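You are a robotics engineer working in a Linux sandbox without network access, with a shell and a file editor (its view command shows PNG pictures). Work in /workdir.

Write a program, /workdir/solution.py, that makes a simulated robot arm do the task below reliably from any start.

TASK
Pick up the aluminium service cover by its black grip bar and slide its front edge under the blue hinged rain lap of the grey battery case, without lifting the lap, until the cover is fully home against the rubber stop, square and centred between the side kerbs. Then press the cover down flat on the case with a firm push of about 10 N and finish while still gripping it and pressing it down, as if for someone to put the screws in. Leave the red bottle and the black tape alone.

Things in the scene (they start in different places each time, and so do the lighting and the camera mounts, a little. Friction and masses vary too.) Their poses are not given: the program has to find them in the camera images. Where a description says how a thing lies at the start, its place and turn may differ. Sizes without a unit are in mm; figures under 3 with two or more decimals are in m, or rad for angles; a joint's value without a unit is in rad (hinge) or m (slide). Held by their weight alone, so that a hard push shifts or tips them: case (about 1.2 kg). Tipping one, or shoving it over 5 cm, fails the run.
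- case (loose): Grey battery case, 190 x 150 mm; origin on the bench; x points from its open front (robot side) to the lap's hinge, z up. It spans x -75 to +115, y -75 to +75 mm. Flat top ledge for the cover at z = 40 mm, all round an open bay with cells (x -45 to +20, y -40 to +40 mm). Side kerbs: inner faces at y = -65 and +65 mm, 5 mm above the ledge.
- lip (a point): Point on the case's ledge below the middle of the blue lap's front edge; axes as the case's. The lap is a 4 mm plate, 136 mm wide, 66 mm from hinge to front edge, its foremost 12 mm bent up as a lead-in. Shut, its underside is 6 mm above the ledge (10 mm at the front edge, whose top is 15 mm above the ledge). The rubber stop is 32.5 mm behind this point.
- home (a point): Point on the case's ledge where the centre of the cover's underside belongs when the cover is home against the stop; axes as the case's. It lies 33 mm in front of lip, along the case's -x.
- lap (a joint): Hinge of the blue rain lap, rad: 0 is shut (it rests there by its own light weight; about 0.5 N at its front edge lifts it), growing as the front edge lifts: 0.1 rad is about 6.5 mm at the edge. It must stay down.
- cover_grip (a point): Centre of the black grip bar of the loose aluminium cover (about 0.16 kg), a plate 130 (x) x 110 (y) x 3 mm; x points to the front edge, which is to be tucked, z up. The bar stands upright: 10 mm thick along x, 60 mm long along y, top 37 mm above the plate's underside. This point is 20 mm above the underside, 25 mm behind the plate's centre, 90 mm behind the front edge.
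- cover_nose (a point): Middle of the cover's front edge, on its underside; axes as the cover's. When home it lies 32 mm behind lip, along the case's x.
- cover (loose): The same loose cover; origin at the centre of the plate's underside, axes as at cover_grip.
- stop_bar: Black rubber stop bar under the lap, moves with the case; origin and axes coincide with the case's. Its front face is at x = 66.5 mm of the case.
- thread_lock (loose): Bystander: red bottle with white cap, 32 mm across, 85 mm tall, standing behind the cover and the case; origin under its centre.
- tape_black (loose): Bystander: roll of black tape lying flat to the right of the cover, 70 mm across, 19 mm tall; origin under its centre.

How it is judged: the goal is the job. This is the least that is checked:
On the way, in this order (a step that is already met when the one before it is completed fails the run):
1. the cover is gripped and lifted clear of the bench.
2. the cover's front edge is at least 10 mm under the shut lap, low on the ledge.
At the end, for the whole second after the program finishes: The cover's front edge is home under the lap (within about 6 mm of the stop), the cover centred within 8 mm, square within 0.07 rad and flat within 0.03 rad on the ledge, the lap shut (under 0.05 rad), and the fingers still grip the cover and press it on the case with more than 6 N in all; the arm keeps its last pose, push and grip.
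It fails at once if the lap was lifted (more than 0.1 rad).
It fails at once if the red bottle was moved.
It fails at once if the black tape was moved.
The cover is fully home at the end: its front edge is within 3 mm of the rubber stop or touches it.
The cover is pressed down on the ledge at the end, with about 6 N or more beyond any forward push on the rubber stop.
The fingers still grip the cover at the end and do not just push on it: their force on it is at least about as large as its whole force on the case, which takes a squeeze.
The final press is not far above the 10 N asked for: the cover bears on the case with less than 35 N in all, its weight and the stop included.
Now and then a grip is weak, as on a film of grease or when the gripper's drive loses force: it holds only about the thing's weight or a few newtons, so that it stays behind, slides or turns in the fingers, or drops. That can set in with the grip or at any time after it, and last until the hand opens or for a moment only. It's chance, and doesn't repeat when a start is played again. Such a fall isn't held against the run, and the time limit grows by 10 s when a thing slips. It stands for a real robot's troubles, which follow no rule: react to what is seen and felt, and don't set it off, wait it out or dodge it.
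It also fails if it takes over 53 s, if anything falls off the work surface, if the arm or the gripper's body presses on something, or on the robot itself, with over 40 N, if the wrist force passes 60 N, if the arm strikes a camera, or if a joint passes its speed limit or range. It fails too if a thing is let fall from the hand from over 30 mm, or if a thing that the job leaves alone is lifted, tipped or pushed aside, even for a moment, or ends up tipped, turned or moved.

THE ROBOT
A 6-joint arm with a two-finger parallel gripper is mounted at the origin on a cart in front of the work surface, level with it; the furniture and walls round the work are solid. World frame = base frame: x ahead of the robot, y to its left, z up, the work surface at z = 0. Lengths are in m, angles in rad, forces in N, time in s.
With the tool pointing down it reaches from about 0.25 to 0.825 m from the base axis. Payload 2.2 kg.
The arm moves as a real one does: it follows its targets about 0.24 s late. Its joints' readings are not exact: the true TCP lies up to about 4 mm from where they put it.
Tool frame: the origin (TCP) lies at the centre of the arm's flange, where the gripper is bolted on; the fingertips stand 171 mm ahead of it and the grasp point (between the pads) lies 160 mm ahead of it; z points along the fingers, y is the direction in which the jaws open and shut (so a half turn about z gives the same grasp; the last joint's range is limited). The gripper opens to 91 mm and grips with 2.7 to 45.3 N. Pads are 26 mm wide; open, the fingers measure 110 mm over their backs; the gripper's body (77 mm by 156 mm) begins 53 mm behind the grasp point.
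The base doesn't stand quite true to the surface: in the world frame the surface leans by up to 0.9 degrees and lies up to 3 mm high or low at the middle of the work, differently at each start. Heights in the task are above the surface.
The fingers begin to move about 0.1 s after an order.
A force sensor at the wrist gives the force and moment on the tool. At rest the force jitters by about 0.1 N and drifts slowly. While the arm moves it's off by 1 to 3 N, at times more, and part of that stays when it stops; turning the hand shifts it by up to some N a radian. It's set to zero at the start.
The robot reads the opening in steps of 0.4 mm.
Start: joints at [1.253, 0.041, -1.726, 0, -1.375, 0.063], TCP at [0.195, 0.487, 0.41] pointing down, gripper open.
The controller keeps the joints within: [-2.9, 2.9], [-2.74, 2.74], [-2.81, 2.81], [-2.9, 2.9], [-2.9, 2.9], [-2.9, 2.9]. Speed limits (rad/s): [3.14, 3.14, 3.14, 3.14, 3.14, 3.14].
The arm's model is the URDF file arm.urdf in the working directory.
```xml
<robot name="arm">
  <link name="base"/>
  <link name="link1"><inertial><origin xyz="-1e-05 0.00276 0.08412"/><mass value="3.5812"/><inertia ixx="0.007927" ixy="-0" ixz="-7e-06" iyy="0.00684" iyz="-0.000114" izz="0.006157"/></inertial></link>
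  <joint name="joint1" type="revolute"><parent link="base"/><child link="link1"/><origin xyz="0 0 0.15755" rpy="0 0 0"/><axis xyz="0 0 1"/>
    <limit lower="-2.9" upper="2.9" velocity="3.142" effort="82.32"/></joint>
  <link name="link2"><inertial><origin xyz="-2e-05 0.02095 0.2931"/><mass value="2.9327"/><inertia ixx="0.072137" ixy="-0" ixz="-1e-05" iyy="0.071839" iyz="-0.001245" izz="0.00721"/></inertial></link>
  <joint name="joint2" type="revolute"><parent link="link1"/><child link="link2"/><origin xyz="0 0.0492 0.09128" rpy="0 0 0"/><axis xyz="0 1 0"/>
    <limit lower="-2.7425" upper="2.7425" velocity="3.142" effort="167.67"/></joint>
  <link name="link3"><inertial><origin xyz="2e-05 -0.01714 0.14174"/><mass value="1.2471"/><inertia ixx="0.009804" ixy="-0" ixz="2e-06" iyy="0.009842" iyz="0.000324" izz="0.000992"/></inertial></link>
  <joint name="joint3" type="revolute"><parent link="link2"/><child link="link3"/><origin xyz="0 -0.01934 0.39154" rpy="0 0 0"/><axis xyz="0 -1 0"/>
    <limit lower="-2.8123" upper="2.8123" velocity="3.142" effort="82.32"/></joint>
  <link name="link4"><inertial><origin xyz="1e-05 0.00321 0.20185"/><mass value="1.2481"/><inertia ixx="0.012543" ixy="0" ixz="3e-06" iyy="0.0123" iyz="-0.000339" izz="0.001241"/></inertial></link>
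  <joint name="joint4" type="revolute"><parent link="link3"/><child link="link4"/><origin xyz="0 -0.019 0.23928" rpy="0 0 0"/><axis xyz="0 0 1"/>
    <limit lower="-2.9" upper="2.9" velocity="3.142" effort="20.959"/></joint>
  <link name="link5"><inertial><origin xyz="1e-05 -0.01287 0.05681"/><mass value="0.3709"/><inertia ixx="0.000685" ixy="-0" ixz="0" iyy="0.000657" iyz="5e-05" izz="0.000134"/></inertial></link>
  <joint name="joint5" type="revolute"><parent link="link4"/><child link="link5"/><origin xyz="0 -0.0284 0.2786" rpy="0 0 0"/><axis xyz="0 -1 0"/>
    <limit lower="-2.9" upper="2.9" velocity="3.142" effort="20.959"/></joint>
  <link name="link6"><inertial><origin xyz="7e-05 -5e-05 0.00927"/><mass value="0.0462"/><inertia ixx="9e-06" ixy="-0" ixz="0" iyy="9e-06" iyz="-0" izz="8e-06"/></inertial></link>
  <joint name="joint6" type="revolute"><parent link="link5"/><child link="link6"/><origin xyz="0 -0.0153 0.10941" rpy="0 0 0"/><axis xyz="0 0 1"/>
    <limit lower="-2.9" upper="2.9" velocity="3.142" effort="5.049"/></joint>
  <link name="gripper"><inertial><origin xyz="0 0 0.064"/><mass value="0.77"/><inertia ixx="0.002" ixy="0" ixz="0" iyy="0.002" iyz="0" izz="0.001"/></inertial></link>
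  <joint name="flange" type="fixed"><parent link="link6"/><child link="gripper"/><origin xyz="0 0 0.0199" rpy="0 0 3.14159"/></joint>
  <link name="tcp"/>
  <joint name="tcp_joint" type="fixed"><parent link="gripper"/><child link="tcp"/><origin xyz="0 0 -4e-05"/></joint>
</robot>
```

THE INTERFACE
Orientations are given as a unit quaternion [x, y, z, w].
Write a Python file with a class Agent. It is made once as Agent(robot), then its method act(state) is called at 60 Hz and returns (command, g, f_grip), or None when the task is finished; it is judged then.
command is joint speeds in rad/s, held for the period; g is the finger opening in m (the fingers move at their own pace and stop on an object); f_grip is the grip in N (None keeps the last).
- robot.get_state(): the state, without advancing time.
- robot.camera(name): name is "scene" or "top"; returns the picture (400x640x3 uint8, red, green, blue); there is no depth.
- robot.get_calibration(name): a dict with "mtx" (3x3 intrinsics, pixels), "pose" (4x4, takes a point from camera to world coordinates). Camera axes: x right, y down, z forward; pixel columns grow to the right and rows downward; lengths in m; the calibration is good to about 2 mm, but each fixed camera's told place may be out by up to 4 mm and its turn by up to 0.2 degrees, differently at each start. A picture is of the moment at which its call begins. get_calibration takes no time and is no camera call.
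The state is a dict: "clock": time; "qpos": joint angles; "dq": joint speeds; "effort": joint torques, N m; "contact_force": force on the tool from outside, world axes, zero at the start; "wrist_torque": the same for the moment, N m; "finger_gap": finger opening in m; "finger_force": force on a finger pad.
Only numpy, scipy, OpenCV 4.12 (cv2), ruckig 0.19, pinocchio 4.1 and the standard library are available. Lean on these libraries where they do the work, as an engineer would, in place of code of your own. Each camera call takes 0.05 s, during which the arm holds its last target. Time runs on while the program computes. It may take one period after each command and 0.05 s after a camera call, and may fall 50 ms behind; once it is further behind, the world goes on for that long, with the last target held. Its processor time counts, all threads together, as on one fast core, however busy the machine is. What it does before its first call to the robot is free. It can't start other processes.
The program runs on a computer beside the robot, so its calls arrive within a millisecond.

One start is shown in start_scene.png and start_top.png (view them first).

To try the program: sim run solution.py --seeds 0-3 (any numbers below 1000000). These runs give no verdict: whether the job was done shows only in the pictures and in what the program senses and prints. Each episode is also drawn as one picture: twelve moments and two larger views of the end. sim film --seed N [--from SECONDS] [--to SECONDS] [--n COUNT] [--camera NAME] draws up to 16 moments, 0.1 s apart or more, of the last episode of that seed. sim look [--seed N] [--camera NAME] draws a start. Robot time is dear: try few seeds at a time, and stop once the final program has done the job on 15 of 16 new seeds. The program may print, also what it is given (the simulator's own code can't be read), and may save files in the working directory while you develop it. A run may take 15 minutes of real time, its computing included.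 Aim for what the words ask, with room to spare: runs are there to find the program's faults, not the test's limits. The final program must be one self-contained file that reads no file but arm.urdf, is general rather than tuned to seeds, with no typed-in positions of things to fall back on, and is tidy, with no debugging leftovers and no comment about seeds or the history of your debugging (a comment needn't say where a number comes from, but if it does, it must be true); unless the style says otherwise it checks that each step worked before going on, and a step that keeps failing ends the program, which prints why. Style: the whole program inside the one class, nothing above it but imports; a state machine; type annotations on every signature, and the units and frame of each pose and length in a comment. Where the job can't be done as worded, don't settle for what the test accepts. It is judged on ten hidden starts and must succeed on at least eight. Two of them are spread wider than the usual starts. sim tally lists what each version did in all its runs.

View /workdir/start_scene.png

View /workdir/start_top.png

```bash
cd /workdir; ls -la; sim --help; cat arm.urdf | head -50; nproc; python3 -V
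```

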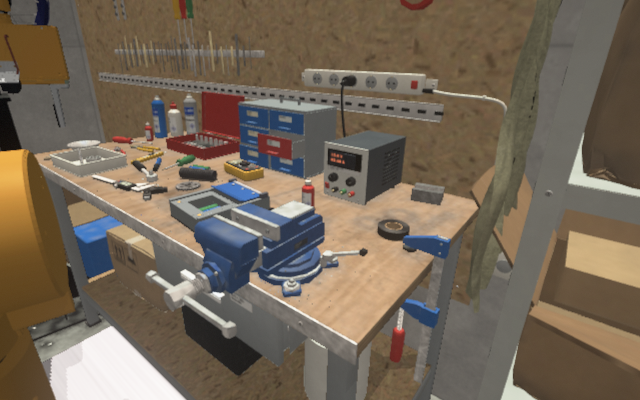

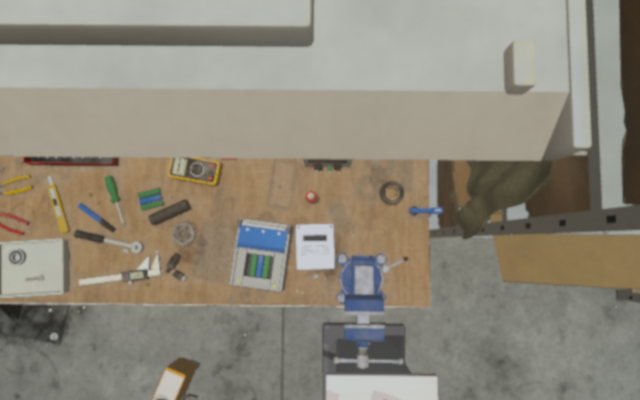

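```text
total 596
drwxr-xr-x  3 agent agent   4096 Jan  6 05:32 .
drwxr-xr-x 23 root  root    4096 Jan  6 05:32 ..
-rw-r--r--  1 agent agent   3022 Jan  1  1970 arm.urdf
drwxr-xr-x  2 agent agent   4096 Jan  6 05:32 pics
-rw-r--r--  1 agent agent 346097 Jan  1  1970 start_scene.png
-rw-r--r--  1 agent agent 245421 Jan  1  1970 start_top.png
usage: sim [-h] {run,look,film,tally} ...

positional arguments:
  {run,look,film,tally}

options:
  -h, --help            show this help message and exit
<robot name="arm">
  <link name="base"/>
  <link name="link1"><inertial><origin xyz="-1e-05 0.00276 0.08412"/><mass value="3.5812"/><inertia ixx="0.007927" ixy="-0" ixz="-7e-06" iyy="0.00684" iyz="-0.000114" izz="0.006157"/></inertial></link>
  <joint name="joint1" type="revolute"><parent link="base"/><child link="link1"/><origin xyz="0 0 0.15755" rpy="0 0 0"/><axis xyz="0 0 1"/>
    <limit lower="-2.9" upper="2.9" velocity="3.142" effort="82.32"/></joint>
  <link name="link2"><inertial><origin xyz="-2e-05 0.02095 0.2931"/><mass value="2.9327"/><inertia ixx="0.072137" ixy="-0" ixz="-1e-05" iyy="0.071839" iyz="-0.001245" izz="0.00721"/></inertial></link>
  <joint name="joint2" type="revolute"><parent link="link1"/><child link="link2"/><origin xyz="0 0.0492 0.09128" rpy="0 0 0"/><axis xyz="0 1 0"/>
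    <limit lower="-2.7425" upper="2.7425" velocity="3.142" effort="167.67"/></joint>
  <link name="link3"><inertial><origin xyz="2e-05 -0.01714 0.14174"/><mass value="1.2471"/><inertia ixx="0.009804" ixy="-0" ixz="2e-06" iyy="0.009842" iyz="0.000324" izz="0.000992"/></inertial></link>
  <joint name="joint3" type="revolute"><parent link="link2"/><child link="link3"/><origin xyz="0 -0.01934 0.39154" rpy="0 0 0"/><axis xyz="0 -1 0"/>
    <limit lower="-2.8123" upper="2.8123" velocity="3.142" effort="82.32"/></joint>
  <link name="link4"><inertial><origin xyz="1e-05 0.00321 0.20185"/><mass value="1.2481"/><inertia ixx="0.012543" ixy="0" ixz="3e-06" iyy="0.0123" iyz="-0.000339" izz="0.001241"/></inertial></link>
  <joint name="joint4" type="revolute"><parent link="link3"/><child link="link4"/><origin xyz="0 -0.019 0.23928" rpy="0 0 0"/><axis xyz="0 0 1"/>
    <limit lower="-2.9" upper="2.9" velocity="3.142" effort="20.959"/></joint>
  <link name="link5"><inertial><origin xyz="1e-05 -0.01287 0.05681"/><mass value="0.3709"/><inertia ixx="0.000685" ixy="-0" ixz="0" iyy="0.000657" iyz="5e-05" izz="0.000134"/></inertial></link>
  <joint name="joint5" type="revolute"><parent link="link4"/><child link="link5"/><origin xyz="0 -0.0284 0.2786" rpy="0 0 0"/><axis xyz="0 -1 0"/>
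    <limit lower="-2.9" upper="2.9" velocity="3.142" effort="20.959"/></joint>
  <link name="link6"><inertial><origin xyz="7e-05 -5e-05 0.00927"/><mass value="0.0462"/><inertia ixx="9e-06" ixy="-0" ixz="0" iyy="9e-06" iyz="-0" izz="8e-06"/></inertial></link>
  <joint name="joint6" type="revolute"><parent link="link5"/><child link="link6"/><origin xyz="0 -0.0153 0.10941" rpy="0 0 0"/><axis xyz="0 0 1"/>
    <limit lower="-2.9" upper="2.9" velocity="3.142" effort="5.049"/></joint>
  <link name="gripper"><inertial><origin xyz="0 0 0.064"/><mass value="0.77"/><inertia ixx="0.002" ixy="0" ixz="0" iyy="0.002" iyz="0" izz="0.001"/></inertial></link>
  <joint name="flange" type="fixed"><parent link="link6"/><child link="gripper"/><origin xyz="0 0 0.0199" rpy="0 0 3.14159"/></joint>
  <link name="tcp"/>
  <joint name="tcp_joint" type="fixed"><parent link="gripper"/><child link="tcp"/><origin xyz="0 0 -4e-05"/></joint>
</robot>4
Python 3.13.15
```

```bash
cd /workdir; sim run --help; sim look --help; sim film --help; sim tally; ls pics
python3 -c "
import cv2
a=cv2.imread('start_top.png');b=cv2.imread('start_scene.png')
cv2.imwrite('z1.png',cv2.resize(a[180:320,210:420],None,fx=6,fy=6,interpolation=cv2.INTER_CUBIC))
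cv2.imwrite('z2.png',cv2.resize(b[150:290,150:360],None,fx=6,fy=6,interpolation=cv2.INTER_CUBIC))"
```

View /workdir/z1.png

View /workdir/z2.png

```text
usage: sim run [-h] [--seeds SEEDS] [--film] program

positional arguments:
  program

options:
  -h, --help     show this help message and exit
  --seeds SEEDS
  --film
usage: sim look [-h] [--seed SEED] [--camera CAMERA]

options:
  -h, --help       show this help message and exit
  --seed SEED
  --camera CAMERA
usage: sim film [-h] [--seed SEED] [--from START] [--to STOP] [--n N]
                [--camera CAMERA]

options:
  -h, --help       show this help message and exit
  --seed SEED
  --from START
  --to STOP
  --n N
  --camera CAMERA
no runs yet
```

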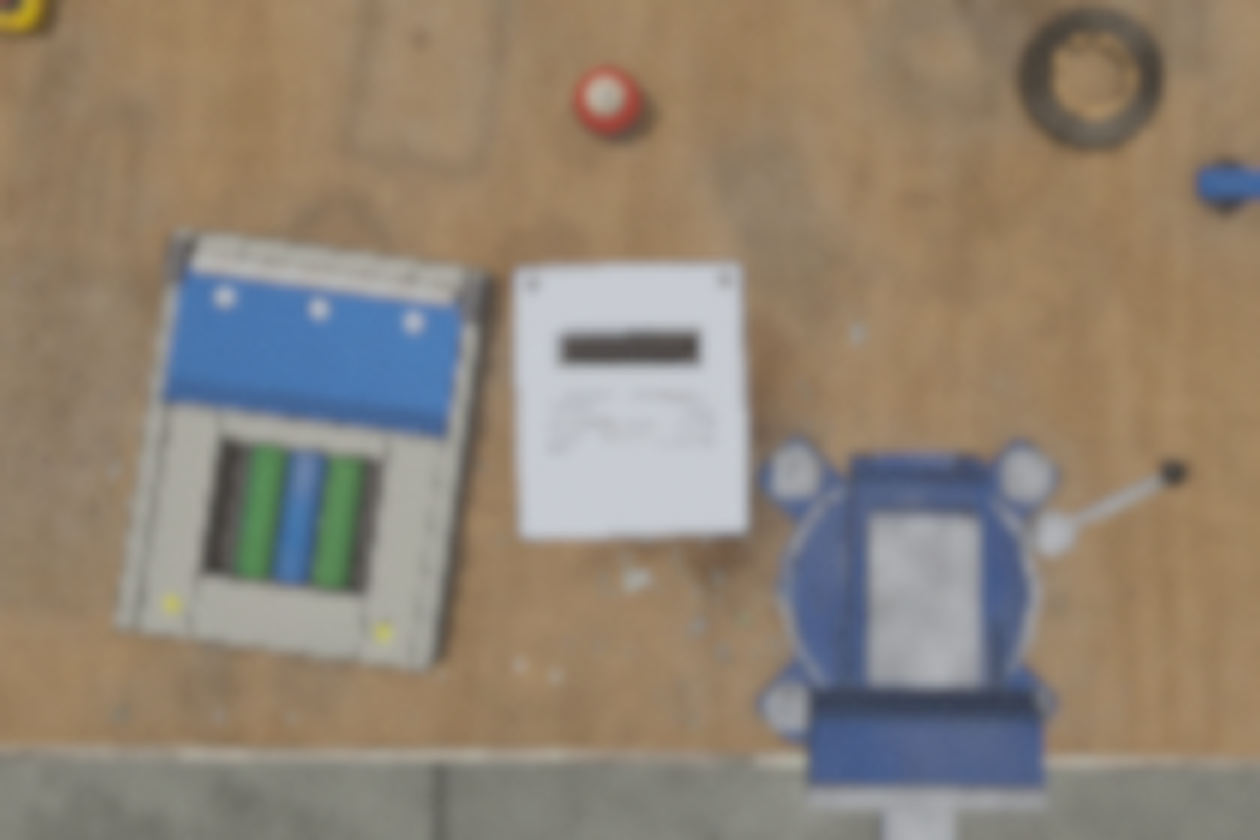

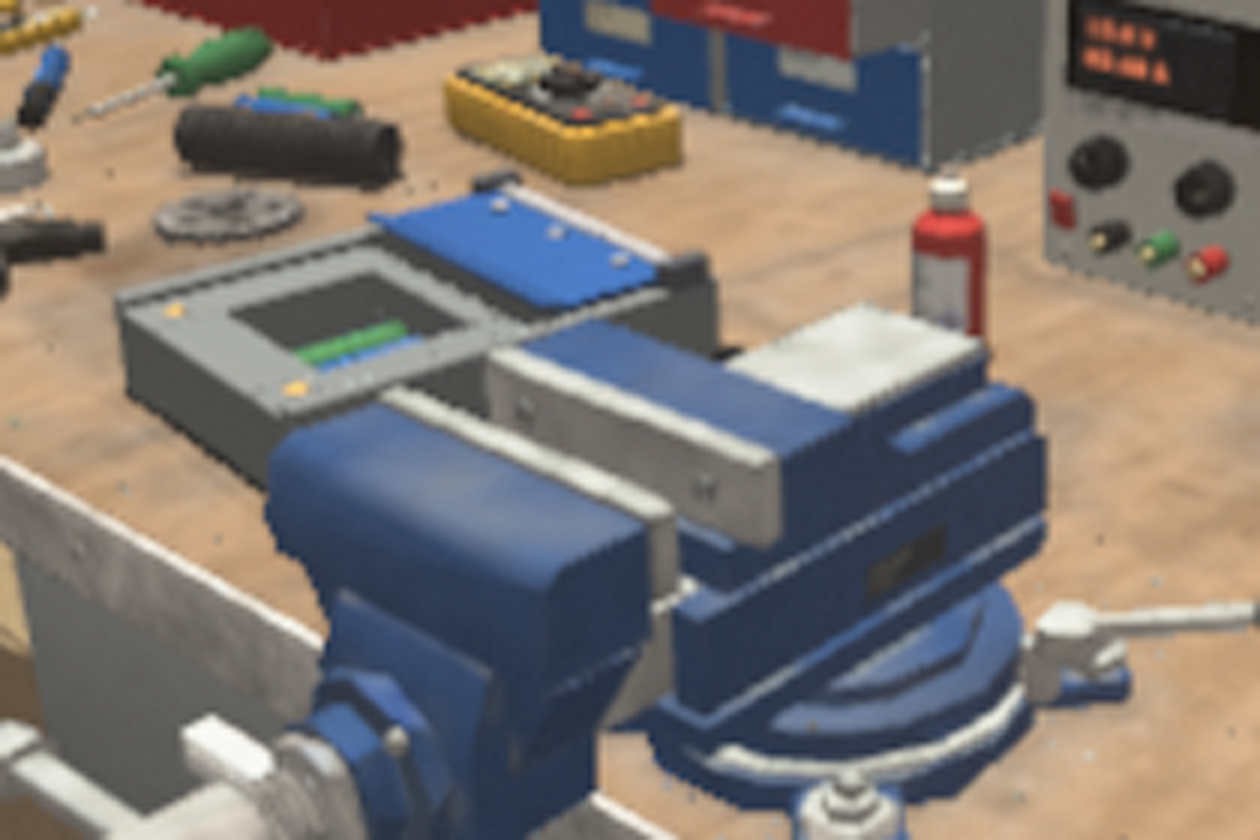

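```bash
cd /workdir; time sim look --seed 1 --camera top; sim look --seed 2; ls -la pics
mkdir -p d; cat > grab.py <<'E'
import numpy as np, pickle, time, hashlib
class Agent:
    def __init__(s, robot):
        s.r=robot
        d={}
        for n in ('top','scene'):
            d[n]=[robot.camera(n) for _ in range(3)]; d[n+'_cal']=robot.get_calibration(n)
        d['st']=robot.get_state()
        fn='d/g_%d.pkl'%(time.time()*1000)
        pickle.dump(d,open('/workdir/'+fn,'wb')); print(fn,d['top_cal'],d['scene_cal'],d['st'])
    def act(s,st): return None
E
time sim run grab.py --seeds 0-1; ls d pics
```

```text
picture: /workdir/pics/look_1.png
picture: /workdir/pics/look_2.png
total 604
drwxr-xr-x 2 agent agent   4096 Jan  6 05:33 .
drwxr-xr-x 3 agent agent   4096 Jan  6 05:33 ..
-rw-r--r-- 1 agent agent 257881 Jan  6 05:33 look_1.png
-rw-r--r-- 1 agent agent 349419 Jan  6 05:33 look_2.png
seed 0: ran (1.6 s)
  peaks (forces smoothed over 0.04 s; joint_speed as a share of its limit): {'wrist_N': 0.02, 'joint_speed': 0.0}
  printed:
    d/g_1799213604913.pkl {'mtx': array([[464.68456813,   0.        , 326.69370773],
           [  0.        , 464.68456813, 198.87994084],
           [  0.        ,   0.        ,   1.        ]]), 'pose': array([[ 0.0040893 , -0.99535687,  0.0961664 ,  0.52173811],
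           [-0.99997119, -0.00345519,  0.00675949,  0.18033082],
           [-0.00639583, -0.09619127, -0.99534232,  1.37128199],
           [ 0.        ,  0.        ,  0.        ,  1.        ]])} {'mtx': array([[345.11052686,   0.        , 318.19203196],
           [  0.        , 345.11052686, 197.98620719],
           [  0.        ,   0.        ,   1.        ]]), 'pose': array([[ 0.60552385, -0.29031135,  0.74098595,  0.00683395],
           [-0.79500288, -0.17829513,  0.57981141, -0.32457909],
           [-0.03621165, -0.9401756 , -0.33876031,  0.34327394],
           [ 0.        ,  0.        ,  0.        ,  1.        ]])} {'clock': 0.3, 'qpos': array([ 1.25258942e+00,  4.16356332e-02, -1.72705979e+00,  1.37838906e-04,
           -1.37457436e+00,  6.26063188e-02]), 'dq': array([-7.16704071e-04,  5.53711566e-05,  1.39240411e-04,  3.22711569e-04,
            6.34562704e-04, -1.26395124e-03]), 'effort': array([-3.07012030e-02, -2.18205291e+01,  1.85332068e+01, -4.39049818e-01,
           -3.62990898e-02, -8.75311984e-04]), 'contact_force': array([-0.0775817 ,  0.01568976, -0.0785329 ]), 'wrist_torque': array([ 0.0065361 , -0.0007212 ,  0.00072131]), 'finger_force': 0.0, 'finger_gap': 0.09117600000000001}
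seed 1: ran (1.6 s)
  peaks (forces smoothed over 0.04 s; joint_speed as a share of its limit): {'wrist_N': 0.01, 'joint_speed': 0.0}
  printed:
    d/g_1799213604146.pkl {'mtx': array([[464.68456813,   0.        , 326.69370773],
           [  0.        , 464.68456813, 198.87994084],
           [  0.        ,   0.        ,   1.        ]]), 'pose': array([[-0.01925654, -0.99805362,  0.05931408,  0.5406003 ],
           [-0.99978562,  0.01877059, -0.00873909,  0.18145585],
           [ 0.00760872, -0.05946965, -0.99820112,  1.36676327],
           [ 0.        ,  0.        ,  0.        ,  1.        ]])} {'mtx': array([[345.11052686,   0.        , 318.19203196],
           [  0.        , 345.11052686, 197.98620719],
           [  0.        ,   0.        ,   1.        ]]), 'pose': array([[ 0.6080467 , -0.2877431 ,  0.73992103,  0.0264369 ],
           [-0.79383279, -0.20812231,  0.57141456, -0.30360634],
           [-0.01042652, -0.93482031, -0.35496799,  0.35705502],
           [ 0.        ,  0.        ,  0.        ,  1.        ]])} {'clock': 0.3, 'qpos': array([ 1.25261520e+00,  4.16198710e-02, -1.72706055e+00,  1.33370337e-04,
           -1.37459694e+00,  6.25999520e-02]), 'dq': array([-2.99339628e-04,  6.44974686e-04, -7.54218765e-05, -3.75928449e-04,
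            5.85592286e-04,  4.80516977e-04]), 'effort': array([-1.78781810e-01, -1.37576385e+01,  1.27668673e+01, -4.69401245e-01,
           -2.26816521e-02, -2.93274191e-03]), 'contact_force': array([-0.11147649, -0.10224127,  0.01089652]), 'wrist_torque': array([-0.01221448,  0.00099825, -0.00518991]), 'finger_force': 0.0, 'finger_gap': 0.09117600000000001}
2 run
d:
g_1799213604146.pkl
g_1799213604913.pkl

pics:
look_1.png
look_2.png

real	0m3.386s
user	0m0.020s
sys	0m0.004s

real	0m3.238s
user	0m0.022s
sys	0m0.004s
```

```bash
cd /workdir; mkdir -p looks; for s in $(seq 0 23); do sim look --seed $s --camera top >/dev/null; cp pics/look_$s.png looks/top_$s.png; done; for s in $(seq 0 11); do sim look --seed $s --camera scene >/dev/null; cp pics/look_$s.png looks/scene_$s.png; done
python3 -c "
import cv2,numpy as np
print(cv2.imread('looks/top_0.png').shape)
ims=[cv2.resize(cv2.imread(f'looks/top_{s}.png')[140:340,170:450],None,fx=1.5,fy=1.5,interpolation=cv2.INTER_CUBIC) for s in range(24)]
cv2.imwrite('z1.png',np.vstack([np.hstack(ims[i*4:i*4+4]) for i in range(6)]))
ims=[cv2.resize(cv2.imread(f'looks/scene_{s}.png')[130:330,130:410],None,fx=1.5,fy=1.5,interpolation=cv2.INTER_CUBIC) for s in range(12)]
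cv2.imwrite('z2.png',np.vstack([np.hstack(ims[i*4:i*4+4]) for i in range(3)]))"
```

View /workdir/z1.png

View /workdir/z2.png

```text
cp: cannot stat 'pics/look_0.png': No such file or directory
cp: cannot stat 'pics/look_0.png': No such file or directory
[ WARN:0@0.007] global loadsave.cpp:275 findDecoder imread_('looks/top_0.png'): can't open/read file: check file path/integrity
Traceback (most recent call last):
  File "<string>", line 3, in <module>
    print(cv2.imread('looks/top_0.png').shape)
          ^^^^^^^^^^^^^^^^^^^^^^^^^^^^^^^^^^^
AttributeError: 'NoneType' object has no attribute 'shape'
```

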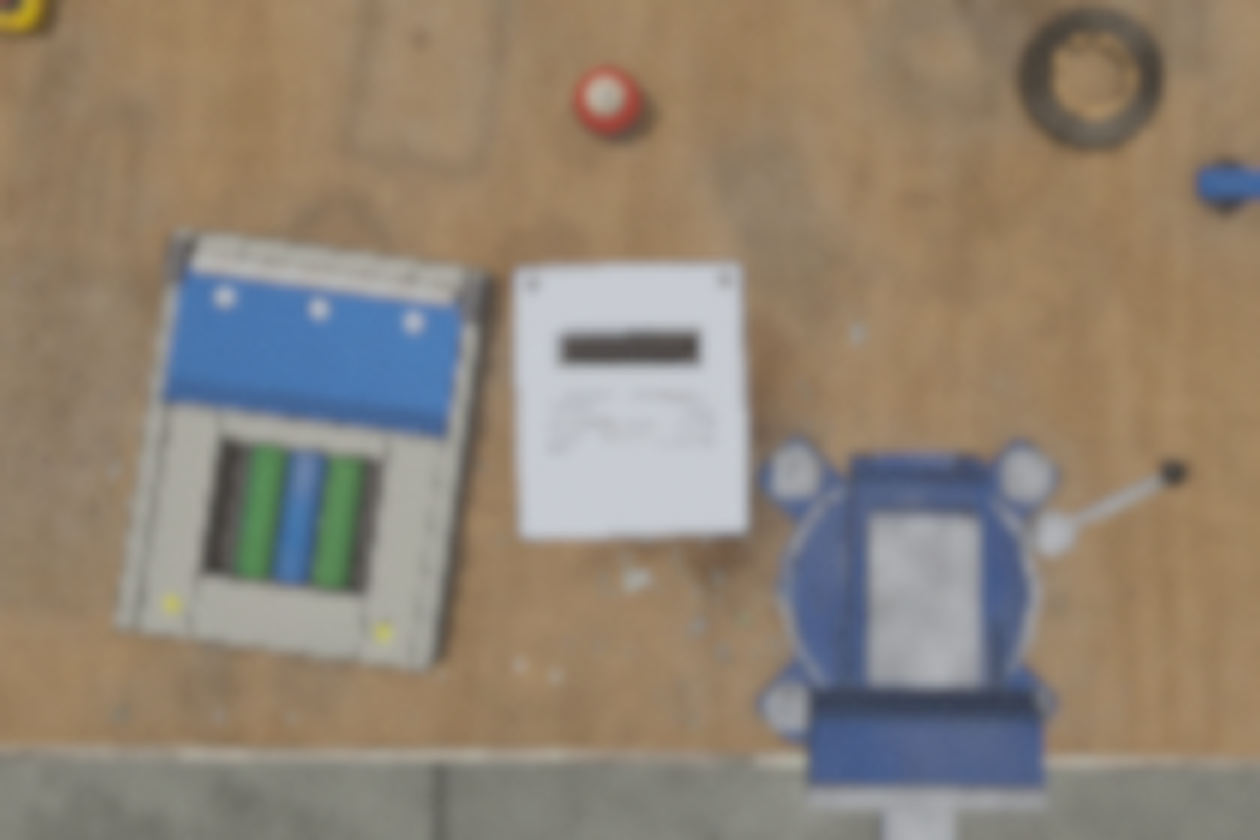

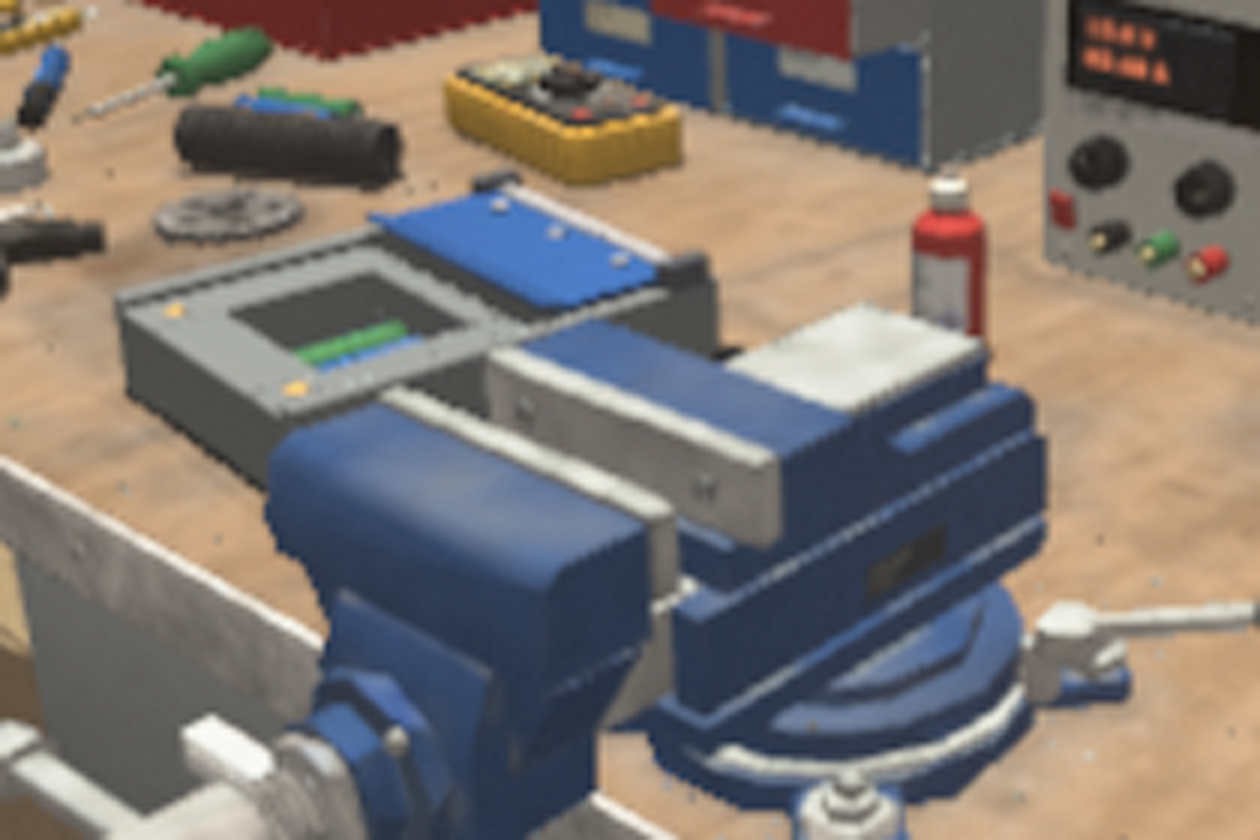

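```bash
cd /workdir; ls pics | wc -l; ls -t pics | head -3; rm looks/*; for s in $(seq 0 23); do cp pics/look_$((s+3)).png looks/top_$s.png; done; for s in $(seq 0 11); do cp pics/look_$((s+27)).png looks/scene_$s.png; done
python3 -c "
import cv2,numpy as np
print(cv2.imread('looks/top_0.png').shape)
ims=[cv2.resize(cv2.imread(f'looks/top_{s}.png')[140:340,170:450],None,fx=1.5,fy=1.5,interpolation=cv2.INTER_CUBIC) for s in range(24)]
cv2.imwrite('z1.png',np.vstack([np.hstack(ims[i*4:i*4+4]) for i in range(6)]))
ims=[cv2.resize(cv2.imread(f'looks/scene_{s}.png')[130:330,130:410],None,fx=1.5,fy=1.5,interpolation=cv2.INTER_CUBIC) for s in range(12)]
cv2.imwrite('z2.png',np.vstack([np.hstack(ims[i*4:i*4+4]) for i in range(3)]))"
```

View /workdir/z1.png

View /workdir/z2.png

```text
38
look_38.png
look_37.png
look_36.png
(400, 640, 3)
```

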